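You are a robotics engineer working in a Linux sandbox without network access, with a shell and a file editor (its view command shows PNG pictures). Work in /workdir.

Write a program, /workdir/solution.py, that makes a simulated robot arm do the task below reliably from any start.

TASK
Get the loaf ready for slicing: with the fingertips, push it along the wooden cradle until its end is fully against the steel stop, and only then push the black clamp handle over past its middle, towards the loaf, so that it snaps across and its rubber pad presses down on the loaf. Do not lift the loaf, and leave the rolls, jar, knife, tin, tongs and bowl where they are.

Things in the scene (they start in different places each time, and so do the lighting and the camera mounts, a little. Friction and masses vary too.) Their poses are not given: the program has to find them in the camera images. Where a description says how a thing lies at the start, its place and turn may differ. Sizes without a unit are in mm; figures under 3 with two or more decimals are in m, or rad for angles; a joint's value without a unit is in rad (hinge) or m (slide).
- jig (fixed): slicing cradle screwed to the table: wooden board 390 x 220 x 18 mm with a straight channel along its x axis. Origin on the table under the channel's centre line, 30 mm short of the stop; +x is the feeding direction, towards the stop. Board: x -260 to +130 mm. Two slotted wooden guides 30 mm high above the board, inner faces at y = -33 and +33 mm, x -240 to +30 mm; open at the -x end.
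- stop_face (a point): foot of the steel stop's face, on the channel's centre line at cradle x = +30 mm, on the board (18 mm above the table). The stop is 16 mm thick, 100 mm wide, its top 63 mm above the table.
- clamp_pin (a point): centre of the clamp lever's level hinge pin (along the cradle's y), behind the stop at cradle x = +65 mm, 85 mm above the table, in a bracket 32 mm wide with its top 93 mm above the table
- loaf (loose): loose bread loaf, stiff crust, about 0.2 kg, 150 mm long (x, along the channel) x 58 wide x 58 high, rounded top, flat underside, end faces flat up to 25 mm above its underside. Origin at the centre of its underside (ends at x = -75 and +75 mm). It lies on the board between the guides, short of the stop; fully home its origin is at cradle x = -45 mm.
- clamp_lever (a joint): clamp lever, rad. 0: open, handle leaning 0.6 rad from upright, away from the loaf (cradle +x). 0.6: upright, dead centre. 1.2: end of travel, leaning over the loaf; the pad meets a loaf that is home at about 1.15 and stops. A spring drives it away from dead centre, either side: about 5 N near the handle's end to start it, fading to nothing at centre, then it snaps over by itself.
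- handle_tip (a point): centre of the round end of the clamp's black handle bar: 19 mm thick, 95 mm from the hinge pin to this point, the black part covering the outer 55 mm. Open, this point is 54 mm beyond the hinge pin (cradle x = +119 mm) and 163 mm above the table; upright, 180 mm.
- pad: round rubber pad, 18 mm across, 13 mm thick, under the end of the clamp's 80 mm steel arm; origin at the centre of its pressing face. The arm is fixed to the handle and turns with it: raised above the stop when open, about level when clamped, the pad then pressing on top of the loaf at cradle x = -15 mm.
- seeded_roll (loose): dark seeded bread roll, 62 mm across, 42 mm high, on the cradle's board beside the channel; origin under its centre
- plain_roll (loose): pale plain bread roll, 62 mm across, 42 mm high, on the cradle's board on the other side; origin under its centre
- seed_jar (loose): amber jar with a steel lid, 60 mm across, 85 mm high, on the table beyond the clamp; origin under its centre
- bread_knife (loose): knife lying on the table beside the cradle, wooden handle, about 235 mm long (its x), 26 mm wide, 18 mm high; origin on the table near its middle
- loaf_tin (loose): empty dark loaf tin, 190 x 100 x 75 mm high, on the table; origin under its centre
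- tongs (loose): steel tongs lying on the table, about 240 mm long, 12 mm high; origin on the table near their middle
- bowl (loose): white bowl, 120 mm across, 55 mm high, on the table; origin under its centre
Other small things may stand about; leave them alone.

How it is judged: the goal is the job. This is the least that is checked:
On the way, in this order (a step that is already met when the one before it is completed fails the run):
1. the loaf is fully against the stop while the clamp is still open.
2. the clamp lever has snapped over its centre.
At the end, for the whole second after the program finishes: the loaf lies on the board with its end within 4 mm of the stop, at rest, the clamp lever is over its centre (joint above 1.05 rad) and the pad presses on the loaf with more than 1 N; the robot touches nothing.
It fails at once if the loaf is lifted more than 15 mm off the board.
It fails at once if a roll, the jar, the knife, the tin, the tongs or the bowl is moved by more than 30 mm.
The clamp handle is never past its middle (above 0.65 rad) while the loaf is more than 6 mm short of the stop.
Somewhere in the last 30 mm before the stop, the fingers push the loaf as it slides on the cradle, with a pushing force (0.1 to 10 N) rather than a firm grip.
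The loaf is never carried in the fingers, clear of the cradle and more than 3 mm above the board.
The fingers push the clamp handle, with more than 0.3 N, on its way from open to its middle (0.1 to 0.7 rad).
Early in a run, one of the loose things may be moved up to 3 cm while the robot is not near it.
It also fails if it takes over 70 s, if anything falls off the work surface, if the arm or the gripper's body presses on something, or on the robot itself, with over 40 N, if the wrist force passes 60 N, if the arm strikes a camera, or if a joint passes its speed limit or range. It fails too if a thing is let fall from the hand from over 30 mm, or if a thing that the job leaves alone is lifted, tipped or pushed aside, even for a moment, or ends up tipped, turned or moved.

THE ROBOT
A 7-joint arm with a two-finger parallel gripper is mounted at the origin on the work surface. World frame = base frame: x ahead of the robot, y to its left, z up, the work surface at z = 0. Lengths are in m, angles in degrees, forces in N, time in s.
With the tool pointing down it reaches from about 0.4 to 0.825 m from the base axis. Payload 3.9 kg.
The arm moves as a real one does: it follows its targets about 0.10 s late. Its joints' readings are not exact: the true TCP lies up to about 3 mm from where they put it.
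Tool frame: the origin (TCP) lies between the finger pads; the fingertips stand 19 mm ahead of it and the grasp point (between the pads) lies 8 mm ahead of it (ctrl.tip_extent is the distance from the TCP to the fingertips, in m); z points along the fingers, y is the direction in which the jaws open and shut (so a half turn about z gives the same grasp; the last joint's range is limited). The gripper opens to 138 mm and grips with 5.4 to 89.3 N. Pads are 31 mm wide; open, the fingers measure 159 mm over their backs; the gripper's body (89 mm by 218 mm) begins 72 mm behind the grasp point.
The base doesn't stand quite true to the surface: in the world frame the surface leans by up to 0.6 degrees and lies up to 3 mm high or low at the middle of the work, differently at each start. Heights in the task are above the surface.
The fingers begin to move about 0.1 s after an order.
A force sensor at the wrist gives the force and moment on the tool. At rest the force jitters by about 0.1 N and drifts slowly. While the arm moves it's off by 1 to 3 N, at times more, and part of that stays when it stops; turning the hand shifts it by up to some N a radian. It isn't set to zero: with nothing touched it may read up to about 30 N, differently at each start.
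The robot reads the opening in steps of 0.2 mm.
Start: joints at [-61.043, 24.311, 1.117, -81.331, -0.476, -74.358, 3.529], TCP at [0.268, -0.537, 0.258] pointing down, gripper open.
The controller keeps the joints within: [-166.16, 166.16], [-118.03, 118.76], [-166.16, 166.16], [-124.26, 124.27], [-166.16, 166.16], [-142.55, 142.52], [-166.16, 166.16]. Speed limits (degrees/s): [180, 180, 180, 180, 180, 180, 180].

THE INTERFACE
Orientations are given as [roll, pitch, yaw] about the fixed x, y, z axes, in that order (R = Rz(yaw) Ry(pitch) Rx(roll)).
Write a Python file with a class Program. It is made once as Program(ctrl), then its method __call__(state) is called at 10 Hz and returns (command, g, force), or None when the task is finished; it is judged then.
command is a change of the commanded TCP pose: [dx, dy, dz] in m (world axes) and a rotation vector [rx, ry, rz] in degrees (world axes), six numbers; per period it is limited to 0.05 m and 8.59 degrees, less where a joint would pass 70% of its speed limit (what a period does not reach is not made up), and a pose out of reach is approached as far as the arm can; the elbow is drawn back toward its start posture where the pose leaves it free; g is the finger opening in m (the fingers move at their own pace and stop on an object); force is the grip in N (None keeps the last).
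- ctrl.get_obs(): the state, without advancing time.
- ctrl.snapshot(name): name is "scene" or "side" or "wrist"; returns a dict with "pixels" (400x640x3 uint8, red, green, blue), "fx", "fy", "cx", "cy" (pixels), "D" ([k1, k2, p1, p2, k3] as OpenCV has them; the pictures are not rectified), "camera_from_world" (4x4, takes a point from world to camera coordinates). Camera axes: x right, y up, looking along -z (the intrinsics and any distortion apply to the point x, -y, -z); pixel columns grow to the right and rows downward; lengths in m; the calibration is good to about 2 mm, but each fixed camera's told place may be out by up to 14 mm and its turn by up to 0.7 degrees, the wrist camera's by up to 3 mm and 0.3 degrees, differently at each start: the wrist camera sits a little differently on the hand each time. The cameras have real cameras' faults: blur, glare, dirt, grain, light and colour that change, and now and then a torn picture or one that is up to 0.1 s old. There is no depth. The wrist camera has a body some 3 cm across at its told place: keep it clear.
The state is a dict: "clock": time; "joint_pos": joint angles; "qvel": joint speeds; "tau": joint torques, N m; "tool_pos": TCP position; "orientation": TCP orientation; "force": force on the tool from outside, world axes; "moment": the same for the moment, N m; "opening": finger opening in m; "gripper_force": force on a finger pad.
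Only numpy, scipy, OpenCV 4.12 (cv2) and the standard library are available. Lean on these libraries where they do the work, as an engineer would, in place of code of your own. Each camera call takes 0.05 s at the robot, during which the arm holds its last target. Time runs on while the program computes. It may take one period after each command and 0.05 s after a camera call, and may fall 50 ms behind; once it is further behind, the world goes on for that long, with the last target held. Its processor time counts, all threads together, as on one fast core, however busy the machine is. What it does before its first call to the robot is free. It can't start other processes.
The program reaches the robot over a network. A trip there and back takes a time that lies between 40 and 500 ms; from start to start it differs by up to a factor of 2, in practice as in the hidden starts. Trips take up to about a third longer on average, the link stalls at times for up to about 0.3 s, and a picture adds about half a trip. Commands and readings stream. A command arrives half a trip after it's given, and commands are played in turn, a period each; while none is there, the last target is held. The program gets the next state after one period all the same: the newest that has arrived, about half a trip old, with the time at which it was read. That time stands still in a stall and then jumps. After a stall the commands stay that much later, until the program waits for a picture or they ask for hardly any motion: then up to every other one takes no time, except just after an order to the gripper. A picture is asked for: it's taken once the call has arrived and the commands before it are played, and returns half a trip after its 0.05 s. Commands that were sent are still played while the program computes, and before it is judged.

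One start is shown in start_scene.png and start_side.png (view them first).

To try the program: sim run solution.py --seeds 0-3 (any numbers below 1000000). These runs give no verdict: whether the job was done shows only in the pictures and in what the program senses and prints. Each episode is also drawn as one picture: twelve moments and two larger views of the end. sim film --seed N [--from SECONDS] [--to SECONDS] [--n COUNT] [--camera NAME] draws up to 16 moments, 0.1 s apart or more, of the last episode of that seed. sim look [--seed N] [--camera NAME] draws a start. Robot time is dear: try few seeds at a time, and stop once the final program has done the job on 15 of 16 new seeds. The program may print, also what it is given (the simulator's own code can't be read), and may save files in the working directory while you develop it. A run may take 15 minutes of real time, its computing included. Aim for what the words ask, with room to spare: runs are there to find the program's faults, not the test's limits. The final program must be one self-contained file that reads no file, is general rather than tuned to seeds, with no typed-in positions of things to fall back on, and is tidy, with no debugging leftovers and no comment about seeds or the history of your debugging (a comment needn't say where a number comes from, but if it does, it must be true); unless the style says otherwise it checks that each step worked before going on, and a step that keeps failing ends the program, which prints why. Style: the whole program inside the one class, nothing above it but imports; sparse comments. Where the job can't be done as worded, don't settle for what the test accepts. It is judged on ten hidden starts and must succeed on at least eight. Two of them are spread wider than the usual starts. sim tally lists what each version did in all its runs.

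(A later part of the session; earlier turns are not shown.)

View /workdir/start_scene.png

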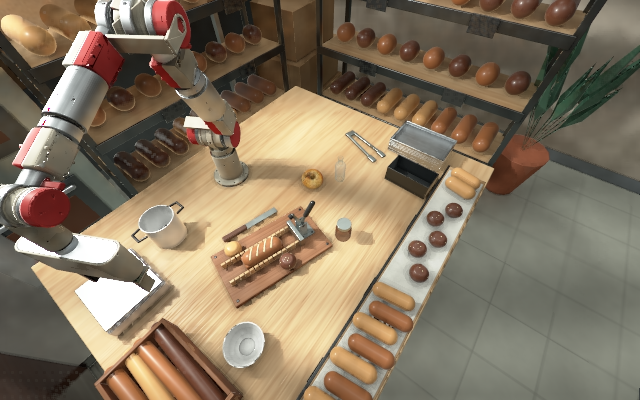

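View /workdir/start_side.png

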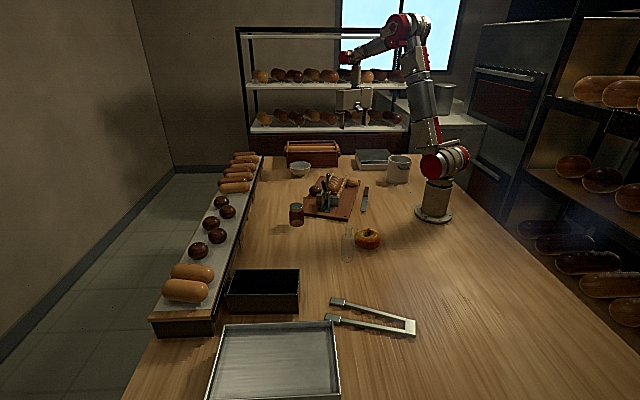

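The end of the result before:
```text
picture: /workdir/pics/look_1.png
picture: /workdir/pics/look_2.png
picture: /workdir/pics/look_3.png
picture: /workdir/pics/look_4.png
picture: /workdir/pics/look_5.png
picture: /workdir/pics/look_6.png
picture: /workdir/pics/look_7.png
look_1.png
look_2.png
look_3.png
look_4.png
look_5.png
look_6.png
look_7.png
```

```bash
cd /workdir; python3 -c "
import cv2,numpy as np
im=[cv2.imread(f'pics/look_{i}.png') for i in range(1,8)]
print([i.shape for i in im])
cv2.imwrite('m.png',np.vstack([np.hstack(im[0:2]),np.hstack(im[2:4]),np.hstack(im[4:6])]))"
```

View /workdir/m.png

View /workdir/pics/look_7.png

```text
[(400, 640, 3), (400, 640, 3), (400, 640, 3), (400, 640, 3), (400, 640, 3), (400, 640, 3), (400, 640, 3)]
```

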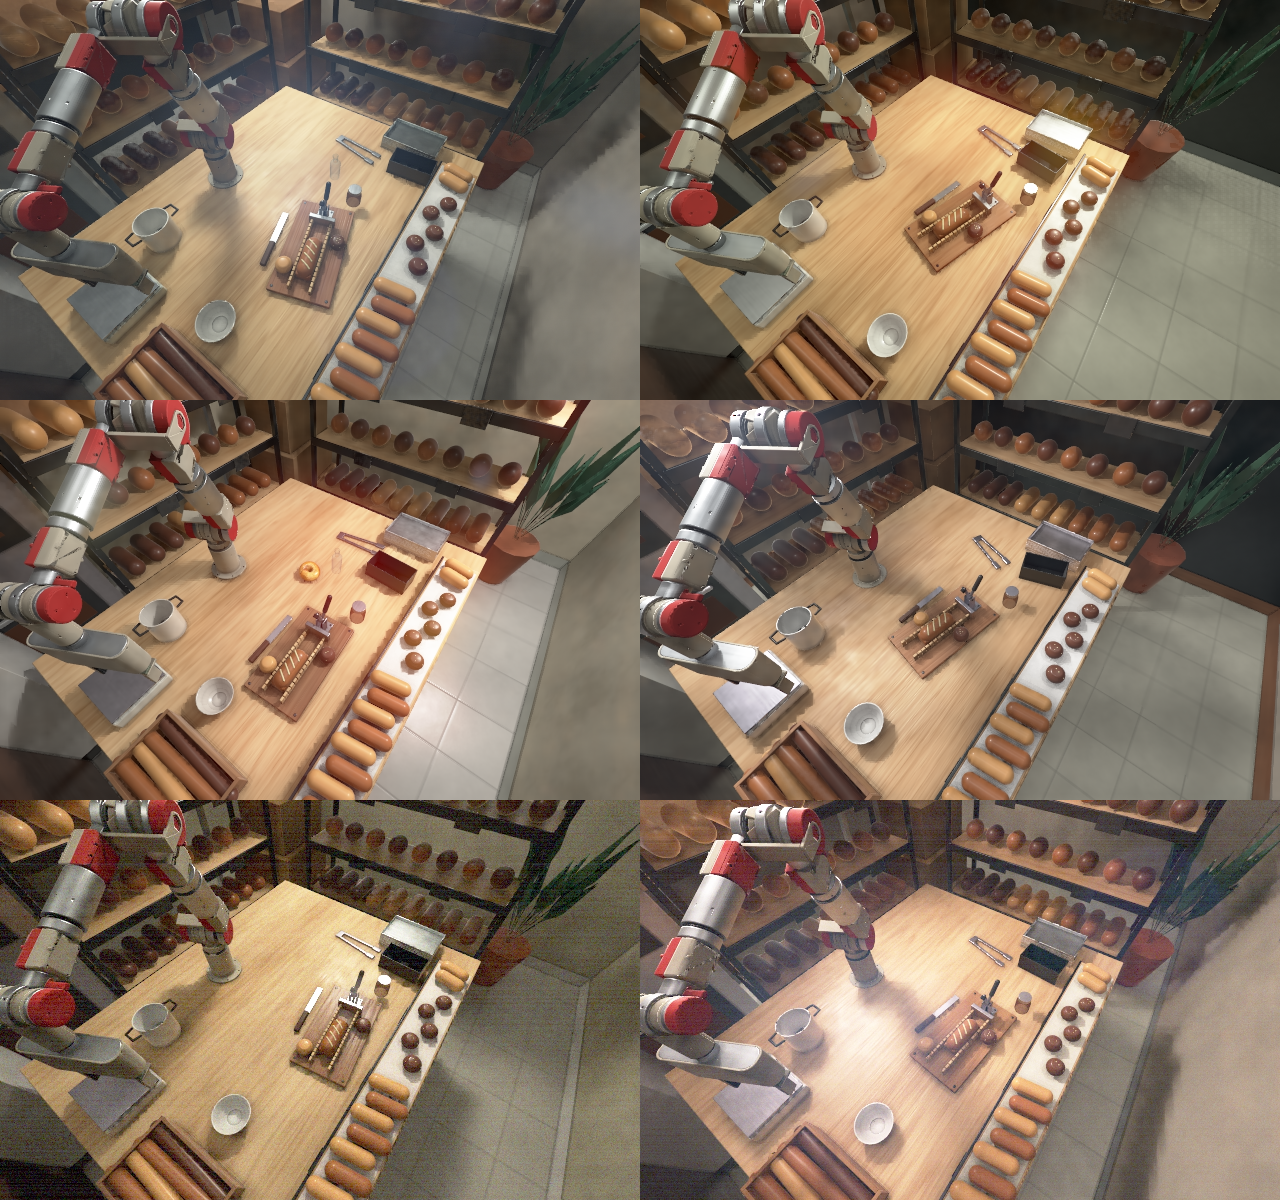

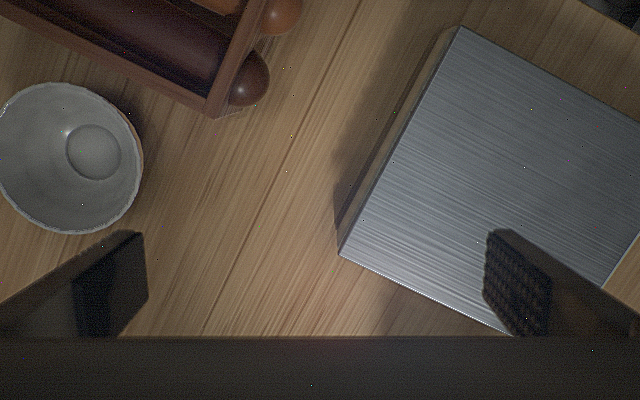

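```bash
cd /workdir; mkdir -p d; cat > probe.py <<'E'
import numpy as np, pickle, time
class Program:
    def __init__(s,ctrl):
        s.c=ctrl
        print([a for a in dir(ctrl) if not a.startswith('_')], ctrl.tip_extent)
    def __call__(s,st):
        np.set_printoptions(precision=4,suppress=True)
        print(st)
        out={'st':st}
        for n in ('scene','side','wrist'):
            p=s.c.snapshot(n); out[n]=p
            print(n,{k:v for k,v in p.items() if k!='pixels'}); print(np.linalg.inv(p['camera_from_world']))
        print(s.c.get_obs()['clock'])
        pickle.dump(out,open('d/p0.pkl','wb'))
        return None
E
sim run probe.py --seeds 1
```

```text
seed 1: ran (2.23 s)
  peaks (forces smoothed over 0.04 s; joint_speed as a share of its limit): {'wrist_N': 3.03, 'joint_speed': 0.02}
  printed:
    ['PlanningError', 'get_obs', 'snapshot', 'tip_extent'] 0.019
    {'clock': 0.0, 'joint_pos': array([-61.3141,  24.8304,   1.4933, -81.7866,  -0.2187, -74.2005,
             3.7529]), 'qvel': array([ 0.1155, -1.888 , -0.131 ,  1.6819, -0.4547,  1.5688,  0.0937]), 'tau': array([ -0.3646, -28.1305,  -0.8793,  12.1249,  -0.7358,  -0.2218,
             0.0332]), 'tool_pos': array([ 0.2692, -0.5338,  0.2486]), 'orientation': array([-179.6364,    0.8351,  -63.6436]), 'force': array([ 0.8162, -5.3729, -2.4152]), 'moment': array([ 0.0156, -0.0104,  0.0021]), 'gripper_force': 0.0, 'opening': 0.137629}
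    scene {'fx': 273.29629629629625, 'fy': 273.29629629629625, 'cx': 319.5, 'cy': 199.5, 'D': array([-0.0058,  0.0002,  0.    ,  0.    ,  0.    ]), 'camera_from_world': array([[ 0.8255,  0.5644,  0.0004, -0.4273],
           [-0.4453,  0.6509,  0.6149,  0.1149],
           [ 0.3468, -0.5078,  0.7886, -1.2398],
           [ 0.    ,  0.    ,  0.    ,  1.    ]])}
    [[ 0.8255 -0.4453  0.3468  0.8338]
     [ 0.5644  0.6509 -0.5078 -0.4631]
     [ 0.0004  0.6149  0.7886  0.9072]
     [ 0.      0.      0.      1.    ]]
    side {'fx': 291.7277777777778, 'fy': 291.7277777777778, 'cx': 318.5, 'cy': 200.09444444444443, 'D': array([0., 0., 0., 0., 0.]), 'camera_from_world': array([[-0.9952,  0.0973, -0.0091,  0.4817],
           [-0.0529, -0.4582,  0.8873, -0.0573],
           [ 0.0822,  0.8835,  0.4611, -1.286 ],
           [ 0.    ,  0.    ,  0.    ,  1.    ]])}
    [[-0.9952 -0.0529  0.0822  0.582 ]
     [ 0.0973 -0.4582  0.8835  1.0631]
     [-0.0091  0.8873  0.4611  0.6482]
     [ 0.      0.      0.      1.    ]]
    wrist {'fx': 463.71, 'fy': 463.77, 'cx': 320.42, 'cy': 199.98, 'D': array([ 0.0069, -0.0556, -0.0003,  0.0001,  0.0377]), 'camera_from_world': array([[-0.8959, -0.4443, -0.0058,  0.0048],
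           [ 0.4321, -0.868 , -0.2446, -0.5475],
           [ 0.1037, -0.2216,  0.9696, -0.5578],
           [ 0.    ,  0.    ,  0.    ,  1.    ]])}
    [[-0.8959  0.4321  0.1037  0.2987]
     [-0.4443 -0.868  -0.2216 -0.5968]
     [-0.0058 -0.2446  0.9696  0.4069]
     [ 0.      0.      0.      1.    ]]
    0.8417
1 run
```

```bash
cd /workdir; cat > probe.py <<'E'
import numpy as np, pickle, time, os
from scipy.spatial.transform import Rotation as Rot
class Program:
    def __init__(s,ctrl):
        s.c=ctrl; s.g=0.138; s.gen=s.run(); s.out={}
    def __call__(s,st):
        s.st=st
        c=next(s.gen,None)
        return None if c is None else (c,s.g,20)
    def move(s,p,yaw,v=0.25):
        p0=s.st['tool_pos']; R0=Rot.from_euler('xyz',s.st['orientation'],degrees=True)
        R1=Rot.from_euler('xyz',[180,0,yaw],degrees=True)
        d=np.r_[np.array(p)-p0,(R1*R0.inv()).as_rotvec(degrees=True)]
        n=int(max(np.linalg.norm(d[:3])/v,np.linalg.norm(d[3:])/45)*15)+3
        u=np.diff((1-np.cos(np.linspace(0,np.pi,n+1)))/2)
        for k in u: yield d*k
        for k in range(10):
            yield np.zeros(6)
            print(round(s.st['clock'],2),s.st['tool_pos'],s.st['orientation'],s.st['force'])
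        print(s.st['joint_pos'])
    def snap(s,tag,names):
        for n in names: s.out[tag+n]=dict(s.c.snapshot(n),st=s.st)
    def run(s):
        np.set_printoptions(precision=4,suppress=True)
        for k in range(5):
            yield np.zeros(6); print(s.st['clock'],s.st['tool_pos'])
        s.snap('a',['scene','side'])
        yield from s.move([0.62,0,0.36],0)
        s.snap('b',['wrist'])
        s.g=0
        yield from s.move([0.6,0,0.25],0)
        s.snap('c',['wrist','side','scene'])
        yield from s.move([0.6,0,0.25],90)
        s.snap('d',['wrist','side','scene'])
        pickle.dump(s.out,open('d/p%d.pkl'%len(os.listdir('d')),'wb'))
E
sim run probe.py --seeds 1; python3 -c "
import pickle,cv2,numpy as np
o=pickle.load(open('d/p1.pkl','rb'))
g=lambda k:o[k]['pixels'][...,::-1]
cv2.imwrite('m.png',np.vstack([np.hstack([g('bwrist'),g('cwrist')]),np.hstack([g('dwrist'),g('dscene')]),np.hstack([cv2.resize(g(k)[60:260,160:480],None,fx=2,fy=2) for k in ('cside','dside')])]))"
```

View /workdir/m.png

```text
seed 1: ran (15.97 s)
  peaks (forces smoothed over 0.04 s; joint_speed as a share of its limit): {'wrist_N': 3.03, 'joint_speed': 0.24}
  printed:
    0.0083 [ 0.2693 -0.534   0.2488]
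    0.1167 [ 0.269  -0.5333  0.2477]
    0.2 [ 0.2693 -0.5339  0.2481]
    0.3083 [ 0.2692 -0.5339  0.2486]
    0.4167 [ 0.2691 -0.5335  0.2481]
    5.27 [ 0.6174 -0.0061  0.3687] [179.6396  -0.9212  -0.1197] [ 2.6863 -1.977  -4.5181]
    5.38 [ 0.6193 -0.0012  0.3693] [179.6541  -0.9681   0.4667] [ 2.3038 -1.6102 -4.4603]
    5.47 [ 0.6198 -0.0004  0.3696] [179.6135  -0.9726   0.595 ] [ 2.1526 -1.7202 -3.9682]
    5.58 [ 0.6195 -0.002   0.3696] [179.5767  -0.9344   0.4064] [ 2.4004 -2.1233 -4.0901]
    5.65 [ 0.6193 -0.0034  0.3695] [179.5522  -0.9194   0.2535] [ 2.1686 -2.1117 -4.3443]
    5.78 [ 0.619  -0.0049  0.3695] [179.5211  -0.9031   0.0782] [ 2.0029 -2.1144 -4.0172]
    5.88 [ 0.6191 -0.005   0.3695] [179.5528  -0.8976   0.0606] [ 2.072  -2.3303 -4.0363]
    5.97 [ 0.6191 -0.0045  0.3695] [179.5842  -0.8929   0.107 ] [ 1.7681 -2.1508 -4.0647]
    6.06 [ 0.6191 -0.0039  0.3694] [179.6045  -0.8897   0.156 ] [ 2.1549 -2.2017 -3.9618]
    6.17 [ 0.6191 -0.0036  0.3695] [179.612   -0.8907   0.1891] [ 2.0659 -2.2002 -4.089 ]
    [ -5.265   22.725   13.1338 -67.6592  -5.5248 -89.3118   6.6836]
    7.61 [0.6034 0.0054 0.2609] [-179.8004   -0.2427    0.5311] [ 1.9416 -1.9451 -4.9222]
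    7.7 [0.6017 0.0036 0.2539] [-179.8593   -0.1162    0.3462] [ 1.8861 -2.4603 -4.8056]
    7.79 [0.601  0.0023 0.251 ] [-179.9052   -0.0909    0.2113] [ 1.9639 -2.4244 -4.1111]
    7.91 [0.6008 0.0013 0.2506] [-179.9418   -0.1115    0.1203] [ 2.326  -2.2384 -3.8878]
    8.01 [0.6005 0.0009 0.2503] [-179.9589   -0.0774    0.0803] [ 2.2675 -2.1331 -3.8845]
    8.1 [0.6002 0.0007 0.2501] [-179.9684   -0.0425    0.0623] [ 2.2044 -2.1449 -3.822 ]
    8.21 [0.5999 0.0006 0.2498] [-179.975    -0.0008    0.0487] [ 2.2959 -1.9617 -4.1065]
    8.3 [0.5997 0.0005 0.2495] [-179.9805    0.0346    0.0451] [ 2.1691 -2.0375 -3.8109]
    8.41 [0.5994 0.0004 0.2492] [-179.9849    0.0708    0.0413] [ 2.3137 -2.1004 -3.9197]
    8.5 [0.5992 0.0004 0.249 ] [-179.9875    0.0978    0.0396] [ 2.381  -2.0928 -3.9557]
    [ -0.8052  23.9094   5.8465 -83.0311  -2.4496 -73.2811   5.2121]
    12.75 [ 0.604  -0.0004  0.2498] [179.927   -0.2228  89.1155] [-1.9909  0.1708 -3.7147]
    12.85 [ 0.6029 -0.0008  0.2505] [179.9301  -0.107   89.7255] [-1.3824  0.5089 -3.9677]
    12.96 [ 0.6021 -0.0004  0.2508] [179.9439  -0.1139  89.9615] [-1.3309  0.5816 -3.8586]
    13.03 [ 0.6015 -0.0002  0.2508] [179.9758  -0.1174  89.9989] [-1.5322  0.3773 -3.8342]
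    13.16 [ 0.6008 -0.0001  0.2508] [-179.9766   -0.1125   90.0135] [-1.6443  0.3548 -3.949 ]
    13.26 [0.6002 0.     0.2507] [-179.9392   -0.1086   90.0216] [-1.433   0.5759 -4.0751]
    13.35 [0.5997 0.     0.2506] [-179.9104   -0.1053   90.0226] [-1.3201  0.4615 -4.0274]
    13.46 [ 0.5992 -0.      0.2506] [-179.8829   -0.0986   90.0208] [-1.3713  0.3809 -3.877 ]
    13.56 [ 0.5988 -0.      0.2506] [-179.8593   -0.0946   90.0219] [-1.3681  0.4613 -3.8074]
    13.66 [ 0.5986 -0.0001  0.2512] [-179.851    -0.0897   90.0151] [-1.3877  0.4021 -4.1893]
    [ -3.5064  23.3669   9.623  -83.5272  -3.856  -73.5756 -83.5738]
seed 1 drawn, picture: /workdir/pics/film_2_1.png
1 run
```

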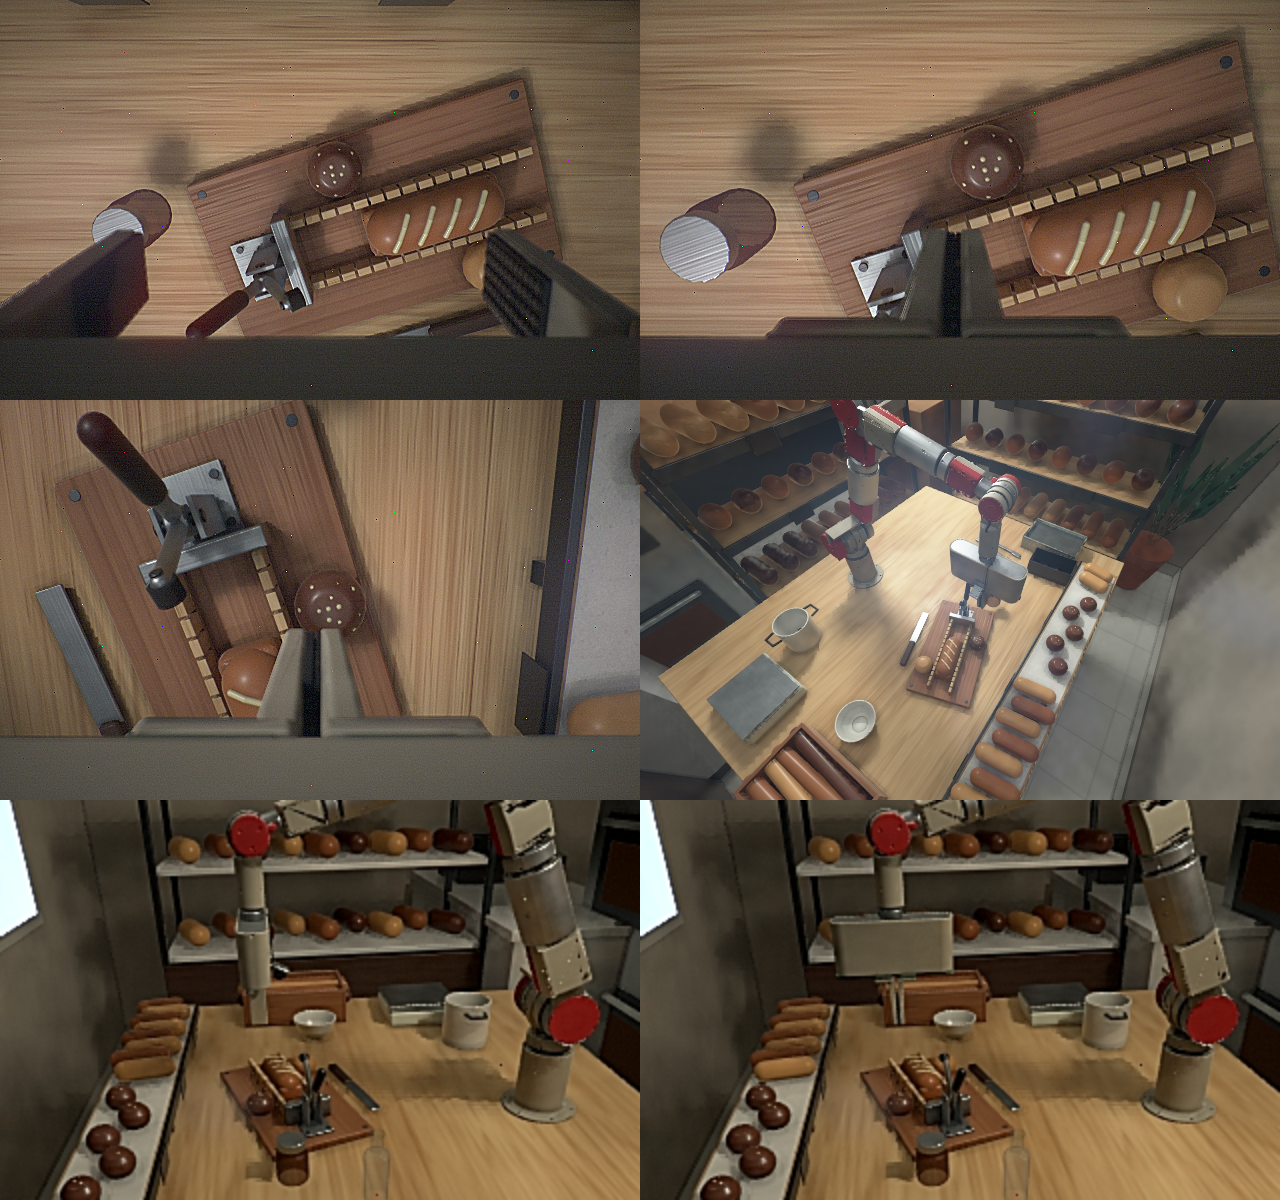

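```bash
cd /workdir; cat > u.py <<'E'
import pickle,cv2,numpy as np
def proj(s,P):
    T=s['camera_from_world']; c=(P@T[:3,:3].T+T[:3,3])*[1,-1,-1]
    x=c[...,0]/c[...,2]; y=c[...,1]/c[...,2]; k1,k2,p1,p2,k3=s['D']; r=x*x+y*y
    f=1+r*(k1+r*(k2+r*k3))
    return np.stack([(x*f+2*p1*x*y+p2*(r+2*x*x))*s['fx']+s['cx'],(y*f+p1*(r+2*y*y)+2*p2*x*y)*s['fy']+s['cy']],-1)
def back(s,uv,z):
    K=np.array([[s['fx'],0,s['cx']],[0,s['fy'],s['cy']],[0,0,1]])
    n=cv2.undistortPoints(np.array(uv,float).reshape(-1,1,2),K,s['D']).reshape(-1,2)
    W=np.linalg.inv(s['camera_from_world']); d=np.c_[n[:,0],-n[:,1],-np.ones(len(n))]@W[:3,:3].T
    return W[:3,3]+d*((z-W[2,3])/d[:,2])[:,None]
def rect(s,pose,z,xr=(-.3,.17),yr=(-.14,.14),res=.0004):
    X,Y=np.meshgrid(np.arange(*xr,res),np.arange(yr[1],yr[0],-res))
    c,sn=np.cos(pose[2]),np.sin(pose[2])
    uv=proj(s,np.stack([pose[0]+c*X-sn*Y,pose[1]+sn*X+c*Y,0*X+z],-1)).astype('f4')
    return cv2.remap(s['pixels'],uv[...,0],uv[...,1],cv2.INTER_CUBIC)[...,::-1].copy()
E
python3 -c "
from u import *
o=pickle.load(open('d/p1.pkl','rb'))
print(back(o['bwrist'],[[201,195],[514,94]],.018))
print(back(o['cwrist'],[[173,196],[586,62],[625,271]],.018))
print(back(o['dwrist'],[[292,20],[75,96]],.018))
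p=back(o['cwrist'],[[173,196],[586,62]],.018); d=p[0]-p[1]; th=np.arctan2(d[1],d[0]); print(np.degrees(th),np.linalg.norm(d))
c,s=np.cos(th),np.sin(th); m=p.mean(0)[:2]+.065*np.array([c,s])+.095*np.array([-s,c]); pose=[*m,th];print(pose)
ims=[rect(o['cwrist'],pose,.048),rect(o['bwrist'],pose,.048)]
for im in ims:
  for x in range(-300,170,20):
    u=int((x+300)/.4); cv2.line(im,(u,0),(u,15),(0,255,0)); cv2.putText(im,str(x),(u-15,28),0,.35,(0,255,0))
  for y in range(-140,140,10):
    v=int((140-y)/.4); cv2.line(im,(0,v),(15,v),(0,255,0)); cv2.putText(im,str(y),(18,v+4),0,.35,(0,255,0))
cv2.imwrite('m.png',np.vstack(ims))
"
```

View /workdir/m.png

```text
[[ 0.57632889  0.12781835  0.018     ]
 [ 0.68873988 -0.21546279  0.018     ]]
[[ 0.57628063  0.12679285  0.018     ]
 [ 0.68815042 -0.21573064  0.018     ]
 [ 0.50719133 -0.27568528  0.018     ]]
[[0.57815106 0.12230358 0.018     ]
 [0.39676827 0.06296201 0.018     ]]
108.08728199026186 0.36032927806765525
[np.float64(0.5217297282671216), np.float64(-0.012175109098658644), np.float64(1.886478950261639)]
```

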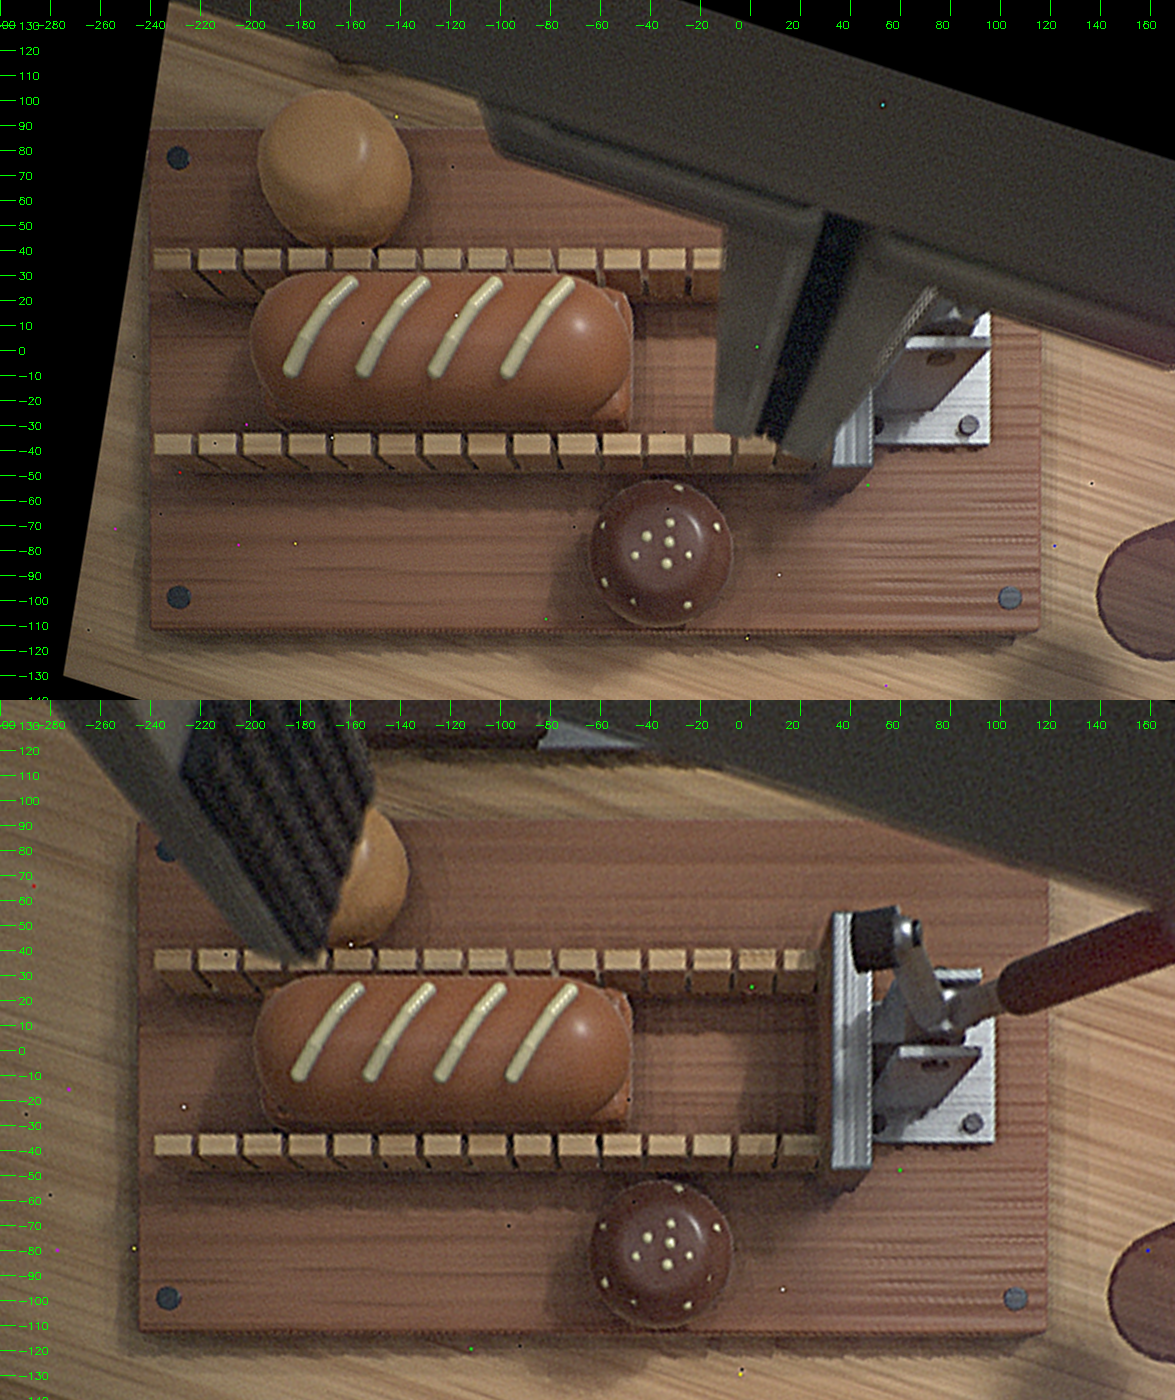

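```bash
cd /workdir; for s in $(seq 7 36); do sim look --seed $s >/dev/null; done; ls pics | wc -l
cat > vis.py <<'E'
import cv2, numpy as np
from scipy import ndimage, optimize
from scipy.spatial.transform import Rotation

class Program:
    BOARD_Z, GUIDE_Z = 0.018, 0.048

    @staticmethod
    def to_world(pose, points):
        """pose is the cradle's (x, y, z, yaw)."""
        c, s = np.cos(pose[3]), np.sin(pose[3])
        return np.asarray(points) @ np.array([[c, s, 0], [-s, c, 0], [0, 0, 1]]) + pose[:3]

    @staticmethod
    def project(shot, points):
        T = shot["camera_from_world"]
        cam = (points.reshape(-1, 3) @ T[:3, :3].T + T[:3, 3]) * [1, -1, -1]
        K = np.array([[shot["fx"], 0, shot["cx"]], [0, shot["fy"], shot["cy"]], [0, 0, 1]])
        uv = cv2.projectPoints(cam, np.zeros(3), np.zeros(3), K, np.asarray(shot["D"], float))[0]
        return uv.reshape(*points.shape[:-1], 2)

    def search_cradle(self, shot, centre, half, cell, yaws):
        """Match the board's outline and the two pale guides in a top view of the table."""
        log = np.log(shot["pixels"].astype(np.float32) + 8)
        pale = 2 * log[..., 1] - 1.2 * log[..., 0]
        n = int(0.23 / cell)
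        ticks = np.arange(-int(half / cell) - n, int(half / cell) + n + 1) * cell
        X, Y = np.meshgrid(centre[0] + ticks, centre[1] + ticks)

        def top_view(z):
            uv = self.project(shot, np.dstack([X, Y, np.full_like(X, z)])).astype(np.float32)
            return cv2.remap(cv2.GaussianBlur(pale, (0, 0), 0.7), uv, None, cv2.INTER_LINEAR, borderMode=cv2.BORDER_REPLICATE)

        board = cv2.GaussianBlur(top_view(self.BOARD_Z), (0, 0), 1.0)
        gx, gy = cv2.Sobel(board, -1, 1, 0) / 8, cv2.Sobel(board, -1, 0, 1) / 8
        norm = np.hypot(gx, gy) + 0.03
        guides = top_view(self.GUIDE_Z)
        ridge = np.tanh((guides - cv2.GaussianBlur(guides, (0, 0), 0.008 / cell)) / 0.15)
        features = np.dstack([gx / norm, gy / norm, ridge])

        marks = [(x, s * 0.11, 0, s, 0) for x in np.arange(-0.255, 0.13, 0.004) for s in (-1, 1)]
        marks += [(-0.065 + s * 0.195, y, s, 0, 0) for y in np.arange(-0.106, 0.11, 0.004) for s in (-1, 1)]
        marks += [(x, s * 0.037, 0, 0, 1) for x in np.arange(-0.238, 0.03, 0.004) for s in (-1, 1)]
        marks = np.array(marks)
        best = (-1, None)
        for yaw in yaws:
            R = np.array([[np.cos(yaw), np.sin(yaw)], [-np.sin(yaw), np.cos(yaw)]])
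            col, row = np.rint((marks[:, :2] + [0.065, 0]) @ R / cell).astype(int).T + n
            template = np.zeros((2 * n + 1, 2 * n + 1, 3), np.float32)
            np.add.at(template, (row, col), np.c_[marks[:, 2:4] @ R, marks[:, 4]] / len(marks))
            _, score, _, (u, v) = cv2.minMaxLoc(cv2.matchTemplate(features, template, cv2.TM_CCORR))
            if score > best[0]:
                origin = centre + ticks[[u + n, v + n]] + 0.065 * R[0]
                best = (score, np.array([*origin, 0, yaw]))
        return best
E
cat > t1.py <<'E'
from u import *; from vis import Program; import time
o=pickle.load(open('d/p1.pkl','rb')); P=Program(); ims=[]
for i in [*range(1,7),*range(8,38)]:
    s=dict(o['ascene'],pixels=cv2.imread(f'pics/look_{i}.png')[...,::-1].copy()) if __import__('os').path.exists(f'pics/look_{i}.png') else None
    if s is None: continue
    t=time.process_time(); ys=np.radians(np.arange(-180,180,3))
    sc,p=P.search_cradle(s,np.array([.58,-.05]),.32,.005,ys); t=time.process_time()-t
    sc2,p2=P.search_cradle(s,np.array([.58,-.05]),.32,.005,ys[np.cos(ys-p[3])<.95])
    print(i,round(sc,2),round(sc2,2),p[:2].round(3),np.degrees(p[3]).round(),np.degrees(p2[3]).round(),round(t,2))
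    im=s['pixels'][...,::-1].copy()
    uv=proj(s,P.to_world(p,[[-.26,-.11,.018],[.13,-.11,.018],[.13,.11,.018],[-.26,.11,.018]]))
    cv2.polylines(im,[uv.round().astype('i4')],True,(0,255,0)); cv2.circle(im,tuple(proj(s,P.to_world(p,[.119,0,.163])).astype(int)),3,(255,0,0))
    ims.append(im[140:340,180:420])
while len(ims)%6: ims.append(ims[0]*0)
cv2.imwrite('m.png',np.vstack([np.hstack(ims[i:i+6]) for i in range(0,len(ims),6)]))
E
ls pics; python3 t1.py
```

View /workdir/m.png

```text
38
film_2_1.png
look_1.png
look_10.png
look_11.png
look_12.png
look_13.png
look_14.png
look_15.png
look_16.png
look_17.png
look_18.png
look_19.png
look_2.png
look_20.png
look_21.png
look_22.png
look_23.png
look_24.png
look_25.png
look_26.png
look_27.png
look_28.png
look_29.png
look_3.png
look_30.png
look_31.png
look_32.png
look_33.png
look_34.png
look_35.png
look_36.png
look_37.png
look_4.png
look_5.png
look_6.png
look_7.png
look_8.png
look_9.png
1 0.67 0.58 [ 0.53  -0.023] 108.0 -72.0 0.63
2 0.57 0.47 [0.525 0.082] 72.0 -108.0 0.6
3 0.72 0.66 [ 0.532 -0.075] 93.0 -87.0 0.61
4 0.46 0.45 [0.479 0.034] 78.0 -102.0 0.61
5 0.56 0.49 [0.575 0.089] 99.0 -81.0 0.64
6 0.53 0.48 [0.562 0.045] 84.0 -96.0 0.62
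8 0.55 0.51 [ 0.534 -0.076] 78.0 -102.0 0.62
9 0.63 0.56 [0.435 0.209] 99.0 -81.0 0.64
10 0.32 0.31 [ 0.551 -0.034] -102.0 90.0 0.68
11 0.37 0.35 [ 0.519 -0.111] 78.0 -90.0 0.67
12 0.59 0.54 [0.498 0.066] 69.0 -111.0 0.68
13 0.59 0.55 [0.462 0.028] 75.0 -105.0 0.71
14 0.49 0.44 [0.484 0.169] 78.0 -102.0 0.68
15 0.68 0.61 [ 0.463 -0.077] 105.0 -78.0 0.68
16 0.56 0.52 [0.505 0.052] 72.0 -108.0 0.66
17 0.43 0.42 [0.422 0.06 ] 84.0 -96.0 0.66
18 0.53 0.46 [ 0.607 -0.045] 84.0 -96.0 0.73
19 0.42 0.36 [0.618 0.005] 96.0 -81.0 0.73
20 0.56 0.49 [ 0.528 -0.029] 69.0 -111.0 0.69
21 0.66 0.56 [ 0.557 -0.055] 93.0 -87.0 0.67
22 0.45 0.41 [0.508 0.04 ] 87.0 -93.0 0.64
23 0.68 0.61 [ 0.557 -0.14 ] 93.0 -87.0 0.66
24 0.58 0.54 [0.498 0.161] 69.0 -111.0 0.72
25 0.5 0.48 [0.423 0.075] 87.0 -90.0 0.7
26 0.49 0.45 [0.535 0.009] 81.0 -99.0 0.69
27 0.51 0.44 [0.46  0.019] 99.0 -81.0 0.66
28 0.62 0.54 [0.519 0.009] 78.0 -99.0 0.65
29 0.56 0.52 [0.518 0.146] 69.0 -108.0 0.71
30 0.42 0.4 [ 0.529 -0.031] 78.0 -102.0 0.68
31 0.62 0.56 [ 0.597 -0.072] 75.0 -105.0 0.66
32 0.64 0.54 [ 0.613 -0.1  ] 87.0 -93.0 0.66
33 0.48 0.47 [ 0.418 -0.045] -96.0 84.0 0.62
34 0.46 0.43 [0.525 0.059] 81.0 -99.0 0.68
35 0.68 0.59 [0.445 0.034] 99.0 -81.0 0.57
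36 0.61 0.56 [ 0.53  -0.098] 108.0 -72.0 0.56
37 0.65 0.61 [ 0.487 -0.035] 84.0 -96.0 0.61
```

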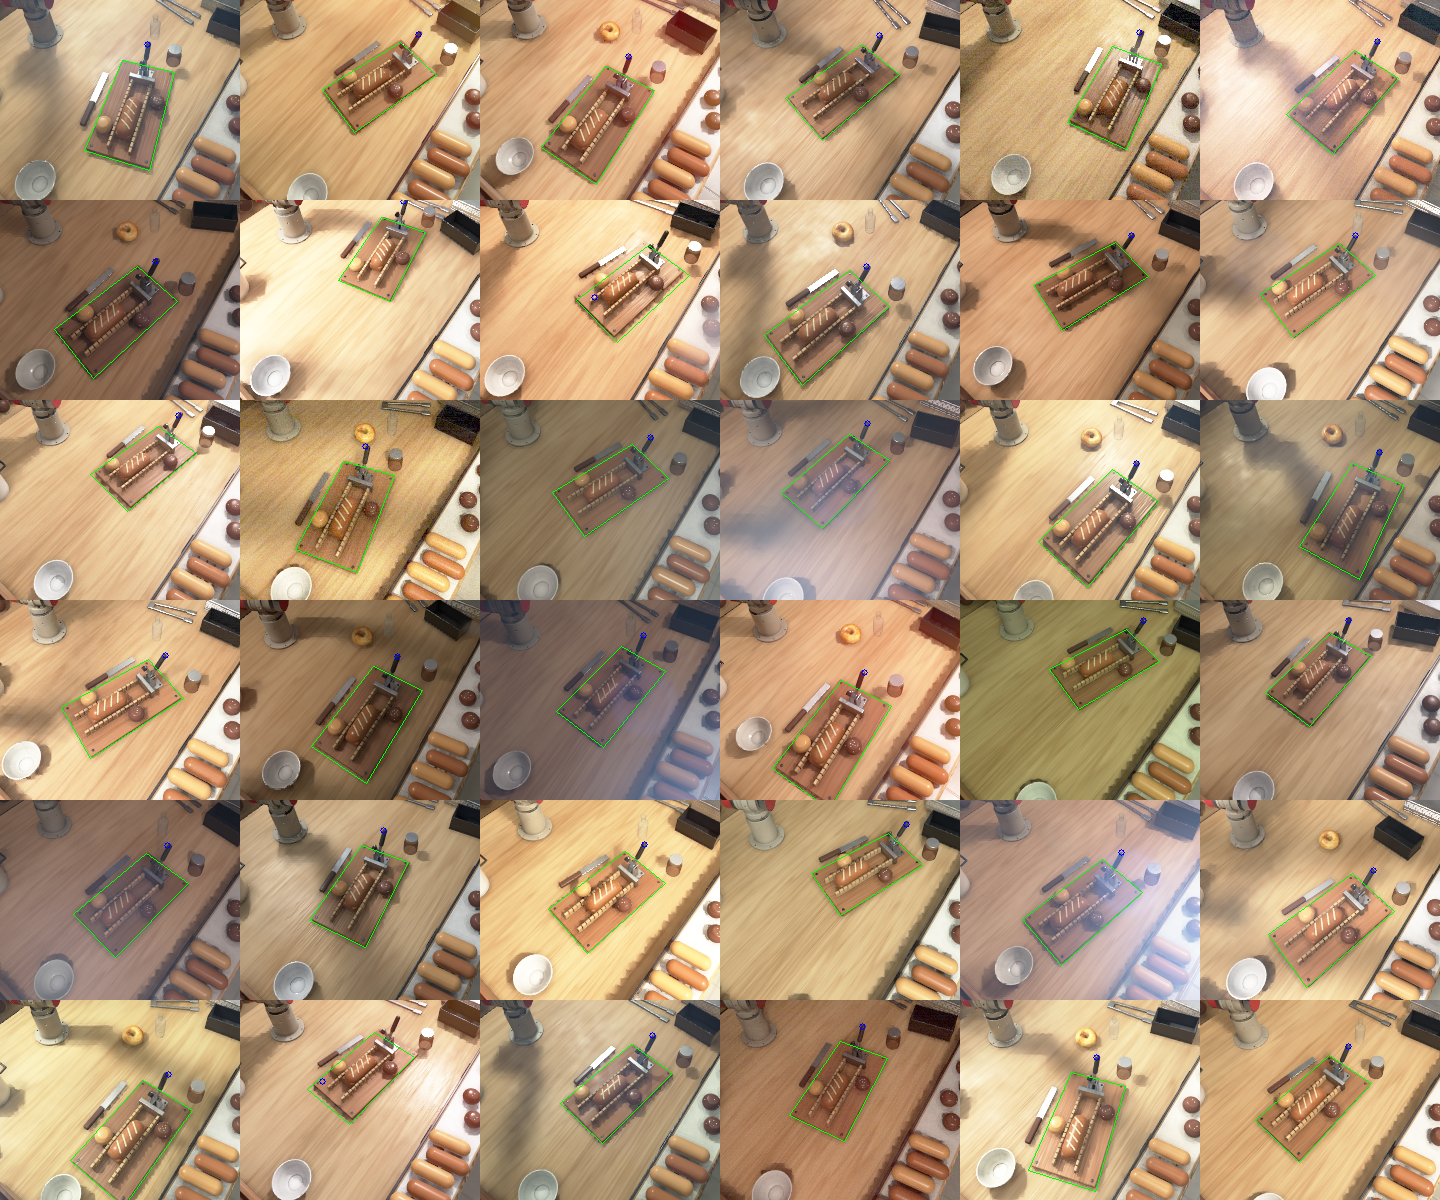

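```bash
cd /workdir; cat > solution.py <<'E'
import cv2
import numpy as np
from scipy import ndimage, optimize
from scipy.spatial.transform import Rotation


class Program:
    """Push the loaf to the stop, then throw the clamp, both with the back of the shut fingers.

    A cradle pose is (x, y, z, yaw) in the world; other coordinates are in the cradle's frame.
    """

    BOARD_Z, GUIDE_Z, LOAF_TOP = 0.018, 0.048, 0.076
    LOAF_HALF, LOAF_HOME = 0.075, -0.045
    PIN_X, PIN_Z, HANDLE_LENGTH, HANDLE_RADIUS, DEAD_CENTRE = 0.065, 0.085, 0.095, 0.0095, 0.6
    FINGER = 0.0105
    PUSH_Z, CLEAR_Z, SURVEY_Z = 0.030, 0.225, 0.29
    PERIOD, TRIES = 0.1, 3

    class Failure(Exception):
        pass

    def __init__(self, ctrl):
        self.ctrl = ctrl
        self.opening = 0.138
        self.steps = self.job()

    def __call__(self, state):
        self.state = state
        try:
            return next(self.steps), self.opening, 20.0
        except StopIteration:
            print("Done: the loaf is at the stop and clamped.")
        except self.Failure as why:
            print("Gave up:", why)
        return None

    # The job

    def job(self):
        yield from self.hold(2)
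        self.take_pose_as_target()
        yield from self.find_cradle()
        self.opening = 0.0
        yield from self.feed_loaf()
        yield from self.close_clamp()

    def find_cradle(self):
        for _ in range(self.TRIES):
            score, rough = self.search_cradle(self.ctrl.snapshot("scene"), np.array([0.58, 0.0]), 0.36, 0.005,
                                              np.radians(np.arange(-180, 180, 3)))
            self.log("scene", score, rough)
            if score > 0.25:
                break
            yield from self.hold(2)
        else:
            raise self.Failure("the cradle is not to be seen in the scene camera")

        # The jaws open along the channel, and the camera is on the side away from the base.
        self.cradle = rough
        centre = self.to_world(rough, [-0.065, 0, 0])[:2]
        for _ in range(self.TRIES):
            yield from self.move([-0.065, 0, self.SURVEY_Z], 0.3)
            yield from self.hold(10)
            shot = self.ctrl.snapshot("wrist")
            yield from self.hold(2)
            self.take_pose_as_target()
            fits = []
            for turn in (0, np.pi):
                yaws = rough[3] + turn + np.radians(np.arange(-12, 13, 1.5))
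                fits.append(self.fit_cradle(shot, self.search_cradle(shot, centre, 0.06, 0.003, yaws)[1]))
            self.log("survey", fits)
            score, pose = max(fits, key=lambda fit: fit[0])
            if score > 0.3:
                self.cradle = pose
                self.loaf = self.locate_loaf(shot, pose)[1]
                self.log("loaf", self.locate_loaf(shot, pose))
                return
        raise self.Failure("the cradle could not be measured with the wrist camera")

    def feed_loaf(self):
        behind = self.LOAF_HALF + self.FINGER
        loaf = yield from self.look_at_loaf([self.loaf - behind - 0.015, 0, 0.19])
        for _ in range(self.TRIES):
            start = loaf - behind - 0.015
            yield from self.move([start, 0, self.LOAF_TOP + 0.015], 0.15)
            yield from self.hold(5)
            blocked = yield from self.guarded([[start, 0, self.PUSH_Z]], 0.03, 8.0)
            home = False
            if not blocked:
                yield from self.hold(5)
                blocked = yield from self.guarded([[self.LOAF_HOME - behind - 0.012, 0, self.PUSH_Z]], 0.025, 7.0)
            if not blocked:
                yield from self.hold(5)
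                home = yield from self.guarded([[self.LOAF_HOME - behind + 0.015, 0, self.PUSH_Z]], 0.004, 5.0)
            x = self.tips()[0]
            self.log("pushed", blocked, home, x + behind)
            yield from self.move([x - 0.008, 0, self.tips()[2]], 0.04)
            yield from self.move([x - 0.008, 0, 0.12], 0.15)
            loaf = yield from self.look_at_loaf([-0.08, 0, self.CLEAR_Z])
            if home and loaf > self.LOAF_HOME - 0.003:
                return
        raise self.Failure("the loaf does not reach the stop")

    def close_clamp(self):
        reach = self.HANDLE_RADIUS + self.FINGER
        arc = [self.handle_point(a) + [reach, 0, -0.022 + 0.008 * a] for a in np.linspace(0, 0.85, 12)]
        start = arc[0] + [0.015, 0, 0]
        yield from self.move([start[0], 0, self.CLEAR_Z], 0.2)
        yield from self.hold(6)
        self.ctrl.snapshot("wrist")
        blocked = yield from self.guarded([start], 0.05, 8.0)
        yield from self.hold(5)
        blocked = yield from self.guarded(arc, 0.025, 20.0)
        self.log("clamp", blocked)
        yield from self.hold(6)
        x = self.tips()[0] + 0.01
        yield from self.move([x, 0, self.CLEAR_Z], 0.15)
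        yield from self.hold(6)
        self.ctrl.snapshot("wrist")
        yield from self.look_at_loaf([-0.08, 0, self.CLEAR_Z])

    def look_at_loaf(self, viewpoint):
        yield from self.move(viewpoint, 0.2)
        yield from self.hold(6)
        for _ in range(self.TRIES):
            shot = self.ctrl.snapshot("wrist")
            fit, pose = self.fit_cradle(shot, self.cradle)
            score, loaf = self.locate_loaf(shot, pose)
            self.log("look", fit, pose - self.cradle, score, loaf)
            if fit > 0.2 and score > 0.3:
                return loaf
            yield from self.hold(2)
        raise self.Failure("the loaf is not to be seen in the channel")

    def log(self, *a):
        pass

    # Motion; places are those of the fingertips

    def take_pose_as_target(self):
        self.target = np.array(self.state["tool_pos"], float)
        self.target_turn = Rotation.from_euler("xyz", self.state["orientation"], degrees=True)

    def tcp_for(self, tips):
        return self.to_world(self.cradle, tips) + [0, 0, self.ctrl.tip_extent]

    def tips(self):
        offset = self.state["tool_pos"] - self.tcp_for([0, 0, 0])
        return Rotation.from_euler("z", -self.cradle[3]).apply(offset)

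    def hold(self, periods):
        for _ in range(periods):
            yield np.zeros(6)

    def move(self, tips, speed):
        turn = Rotation.from_euler("xyz", [np.pi, 0, self.cradle[3] % np.pi - np.pi / 2])
        goal = self.tcp_for(tips)
        change = np.r_[goal - self.target, (turn * self.target_turn.inv()).as_rotvec(degrees=True)]
        seconds = max(np.linalg.norm(change[:3]) / speed, np.linalg.norm(change[3:]) / 45)
        progress = (1 - np.cos(np.linspace(0, np.pi, int(1.3 * seconds / self.PERIOD) + 4))) / 2
        self.target, self.target_turn = goal, turn
        for share in np.diff(progress):
            yield share * change

    def guarded(self, path, speed, limit):
        """Follow the path; stop and return True once the force against the motion has risen by limit."""
        rest = []
        for _ in range(3):
            rest.append(self.state["force"])
            yield np.zeros(6)
        rest = np.mean(rest, axis=0)
        clock = None
        for tips in path:
            way = self.tcp_for(tips) - self.target
            periods = int(np.linalg.norm(way) / (speed * self.PERIOD)) + 1
            against = -way / np.linalg.norm(way)
            for _ in range(periods):
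                while self.state["clock"] == clock:
                    yield np.zeros(6)
                clock = self.state["clock"]
                if (self.state["force"] - rest) @ against > limit:
                    return True
                self.target = self.target + way / periods
                yield np.r_[way / periods, 0, 0, 0]
        return False

    # Vision

    def handle_point(self, angle, radius=HANDLE_LENGTH):
        lean = self.DEAD_CENTRE - angle
        return np.array([self.PIN_X + radius * np.sin(lean), 0, self.PIN_Z + radius * np.cos(lean)])

    @staticmethod
    def to_world(pose, points):
        c, s = np.cos(pose[3]), np.sin(pose[3])
        return np.asarray(points) @ np.array([[c, s, 0], [-s, c, 0], [0, 0, 1]]) + pose[:3]

    @staticmethod
    def project(shot, points):
        T = shot["camera_from_world"]
        cam = (points.reshape(-1, 3) @ T[:3, :3].T + T[:3, 3]) * [1, -1, -1]
        K = np.array([[shot["fx"], 0, shot["cx"]], [0, shot["fy"], shot["cy"]], [0, 0, 1]])
        uv = cv2.projectPoints(cam, np.zeros(3), np.zeros(3), K, np.asarray(shot["D"], float))[0]
        return uv.reshape(*points.shape[:-1], 2)

    @staticmethod
    def paleness(shot):
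        """High on the table, the guides and the loaf's slashes; low on the red-brown board and crust."""
        log = np.log(shot["pixels"].astype(np.float32) + 8)
        return cv2.GaussianBlur(2 * log[..., 1] - 1.2 * log[..., 0], (0, 0), 0.7)

    def contrast(self, shot, image, pose, pairs):
        """How well (pale point, dark point) pairs match the image, from -1 to 1."""
        uv = self.project(shot, self.to_world(pose, pairs))
        value = ndimage.map_coordinates(image, [uv[..., 1], uv[..., 0]], order=1, cval=np.nan)
        return np.nan_to_num(np.tanh((value[..., 0] - value[..., 1]) / 0.25)).mean(axis=-1)

    def search_cradle(self, shot, centre, half, cell, yaws):
        """Match the board's outline and the two pale guides in a top view of the table."""
        pale = self.paleness(shot)
        n = int(0.23 / cell)
        ticks = np.arange(-int(half / cell) - n, int(half / cell) + n + 1) * cell
        X, Y = np.meshgrid(centre[0] + ticks, centre[1] + ticks)

        def top_view(z):
            uv = self.project(shot, np.dstack([X, Y, np.full_like(X, z)])).astype(np.float32)
            return cv2.remap(pale, uv, None, cv2.INTER_LINEAR, borderMode=cv2.BORDER_REPLICATE)

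        board = cv2.GaussianBlur(top_view(self.BOARD_Z), (0, 0), 1.0)
        gx, gy = cv2.Sobel(board, -1, 1, 0) / 8, cv2.Sobel(board, -1, 0, 1) / 8
        norm = np.hypot(gx, gy) + 0.03
        guides = top_view(self.GUIDE_Z)
        ridge = np.tanh((guides - cv2.GaussianBlur(guides, (0, 0), 0.008 / cell)) / 0.15)
        features = np.dstack([gx / norm, gy / norm, ridge])

        # Each mark is x, y and its weights for the three features.
        marks = [(x, s * 0.11, 0, s, 0) for x in np.arange(-0.255, 0.13, 0.004) for s in (-1, 1)]
        marks += [(-0.065 + s * 0.195, y, s, 0, 0) for y in np.arange(-0.106, 0.11, 0.004) for s in (-1, 1)]
        marks += [(x, s * 0.037, 0, 0, 1) for x in np.arange(-0.238, 0.03, 0.004) for s in (-1, 1)]
        marks = np.array(marks)
        best = (-1, None)
        for yaw in yaws:
            R = np.array([[np.cos(yaw), np.sin(yaw)], [-np.sin(yaw), np.cos(yaw)]])
            col, row = np.rint((marks[:, :2] + [0.065, 0]) @ R / cell).astype(int).T + n
            template = np.zeros((2 * n + 1, 2 * n + 1, 3), np.float32)
            np.add.at(template, (row, col), np.c_[marks[:, 2:4] @ R, marks[:, 4]] / len(marks))
            _, score, _, (u, v) = cv2.minMaxLoc(cv2.matchTemplate(features, template, cv2.TM_CCORR))
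            if score > best[0]:
                origin = centre + ticks[[u + n, v + n]] + 0.065 * R[0]
                best = (score, np.array([*origin, 0, yaw]))
        return best

    def cradle_pairs(self):
        pairs = []
        for s in (-1, 1):
            z = self.GUIDE_Z
            for x in -0.231 + 0.018 * np.arange(15):
                pairs += [[(x + d, s * 0.035, z), (x + d, s * 0.031, z)] for d in (-0.004, 0.004)]
                pairs += [[(x + d, s * 0.039, z), (x + d, s * 0.043, z)] for d in (-0.004, 0.004)]
                pairs += [[(x + d * 0.005, s * 0.037, z), (x + d * 0.009, s * 0.037, z)] for d in (-1, 1)]
            z = self.BOARD_Z
            pairs += [[(x, s * 0.112, z), (x, s * 0.108, z)] for x in np.linspace(-0.255, 0.125, 30)]
            pairs += [[(-0.065 + s * 0.197, y, z), (-0.065 + s * 0.193, y, z)] for y in np.linspace(-0.105, 0.105, 30)]
        return np.array(pairs)

    def fit_cradle(self, shot, pose):
        pale, pairs = self.paleness(shot), self.cradle_pairs()
        for blur, size in ((2.0, 0.004), (0.5, 0.0015)):
            image = cv2.GaussianBlur(pale, (0, 0), blur)
            simplex = pose + size * np.vstack([np.zeros(4), np.diag([1, 1, 1, 5])])
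            fit = optimize.minimize(lambda p: -self.contrast(shot, image, p, pairs), pose, method="Nelder-Mead",
                                    options=dict(initial_simplex=simplex, xatol=2e-4, fatol=1e-3))
            pose = fit.x
        return -fit.fun, pose

    def locate_loaf(self, shot, pose):
        """Slide the pattern of the four pale slashes along the channel; returns the score and the loaf's x."""
        pairs = []
        for middle in 0.027 * np.array([-1.5, -0.5, 0.5, 1.5]):
            for t in np.linspace(-1, 1, 7):
                x, y = middle + 0.0115 * t, 0.016 * t
                z = self.LOAF_TOP - 0.005 * t * t
                pairs += [[(x, y, z), (x + d, y, z)] for d in (-0.006, 0.006)]
        shifts = np.array([(x, y, 0) for x in np.arange(-0.21, -0.03, 0.0005) for y in (-0.003, 0, 0.003)])
        image = cv2.GaussianBlur(self.paleness(shot), (0, 0), 1.5)
        scores = self.contrast(shot, image, pose, np.array(pairs) + shifts[:, None, None])
        return scores.max(), shifts[scores.argmax(), 0]
E
cat > t2.py <<'E'
from u import *; from solution import Program; import time
np.set_printoptions(precision=4,suppress=True)
o=pickle.load(open('d/p1.pkl','rb')); P=Program(None)
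for k in ('bwrist','cwrist'):
  s=o[k]
  for turn in (0,np.pi):
    t=time.process_time()
    sc,p=P.search_cradle(s,np.array([.55,-.08]),.06,.003,1.86+turn+np.radians(np.arange(-12,13,1.5)));t1=time.process_time()
    f,q=P.fit_cradle(s,p);t2=time.process_time()
    print(sc,p,f,q,P.locate_loaf(s,q),t1-t,t2-t1,time.process_time()-t2)
E
python3 t2.py
cat > tail.py <<'E'


import pickle, os
class Spy:
    def __init__(s,c,owner): s.c=c; s.o=owner; s.tip_extent=c.tip_extent
    def snapshot(s,n):
        p=s.c.snapshot(n); s.o.rec['shots'].append(dict(p,name=n,t=s.o.state['clock'],cradle=getattr(s.o,'cradle',None))); return p
    def get_obs(s): return s.c.get_obs()
Base=Program
class Program(Base):
    def __init__(s,c):
        np.set_printoptions(precision=4,suppress=True,linewidth=200,legacy='1.25')
        s.rec=dict(shots=[],rows=[]); super().__init__(Spy(c,s))
    def log(s,*a): print(round(s.state['clock'],1),*[round(float(x),4) if isinstance(x,float) else x for x in a])
    def __call__(s,st):
        r=super().__call__(st)
        s.rec['rows'].append(dict(st,target=getattr(s,'target',None),cmd=None if r is None else r[0]))
        if r is None:
            s.rec['cradle']=getattr(s,'cradle',None)
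            f='d/r_%d_%d.pkl'%(len(os.listdir('d')),os.getpid()); pickle.dump(s.rec,open(f,'wb')); print(f)
        return r
E
```

```text
0.5537499189376831 [ 0.5238 -0.0092  0.      1.8862] 0.7854493260383606 [ 0.524  -0.0113  0.0009  1.8835] (np.float32(0.9897002), np.float64(-0.12249999999999991)) 0.07498741799999997 0.026213779999999964 0.15529046700000004
0.46759480237960815 [ 0.5642 -0.1328  0.      5.0278] 0.4601590037345886 [ 0.5638 -0.1347  0.0013  5.0218] (np.float32(0.7224335), np.float64(-0.03549999999999984)) 0.2652210540000002 0.03299844499999982 0.12537836800000002
0.48442161083221436 [ 0.5238 -0.0092  0.      1.8862] 0.6998034119606018 [ 0.5232 -0.0113 -0.0001  1.8821] (np.float32(0.9958955), np.float64(-0.12349999999999992)) 0.2842814979999999 0.034341217000000146 0.1319371509999998
0.41266730427742004 [ 0.5642 -0.1328  0.      5.0278] 0.407863974571228 [ 0.5629 -0.1347 -0.0002  5.0239] (np.float32(0.7597952), np.float64(-0.034499999999999836)) 0.27153985800000013 0.047111495999999864 0.1305792280000002
```

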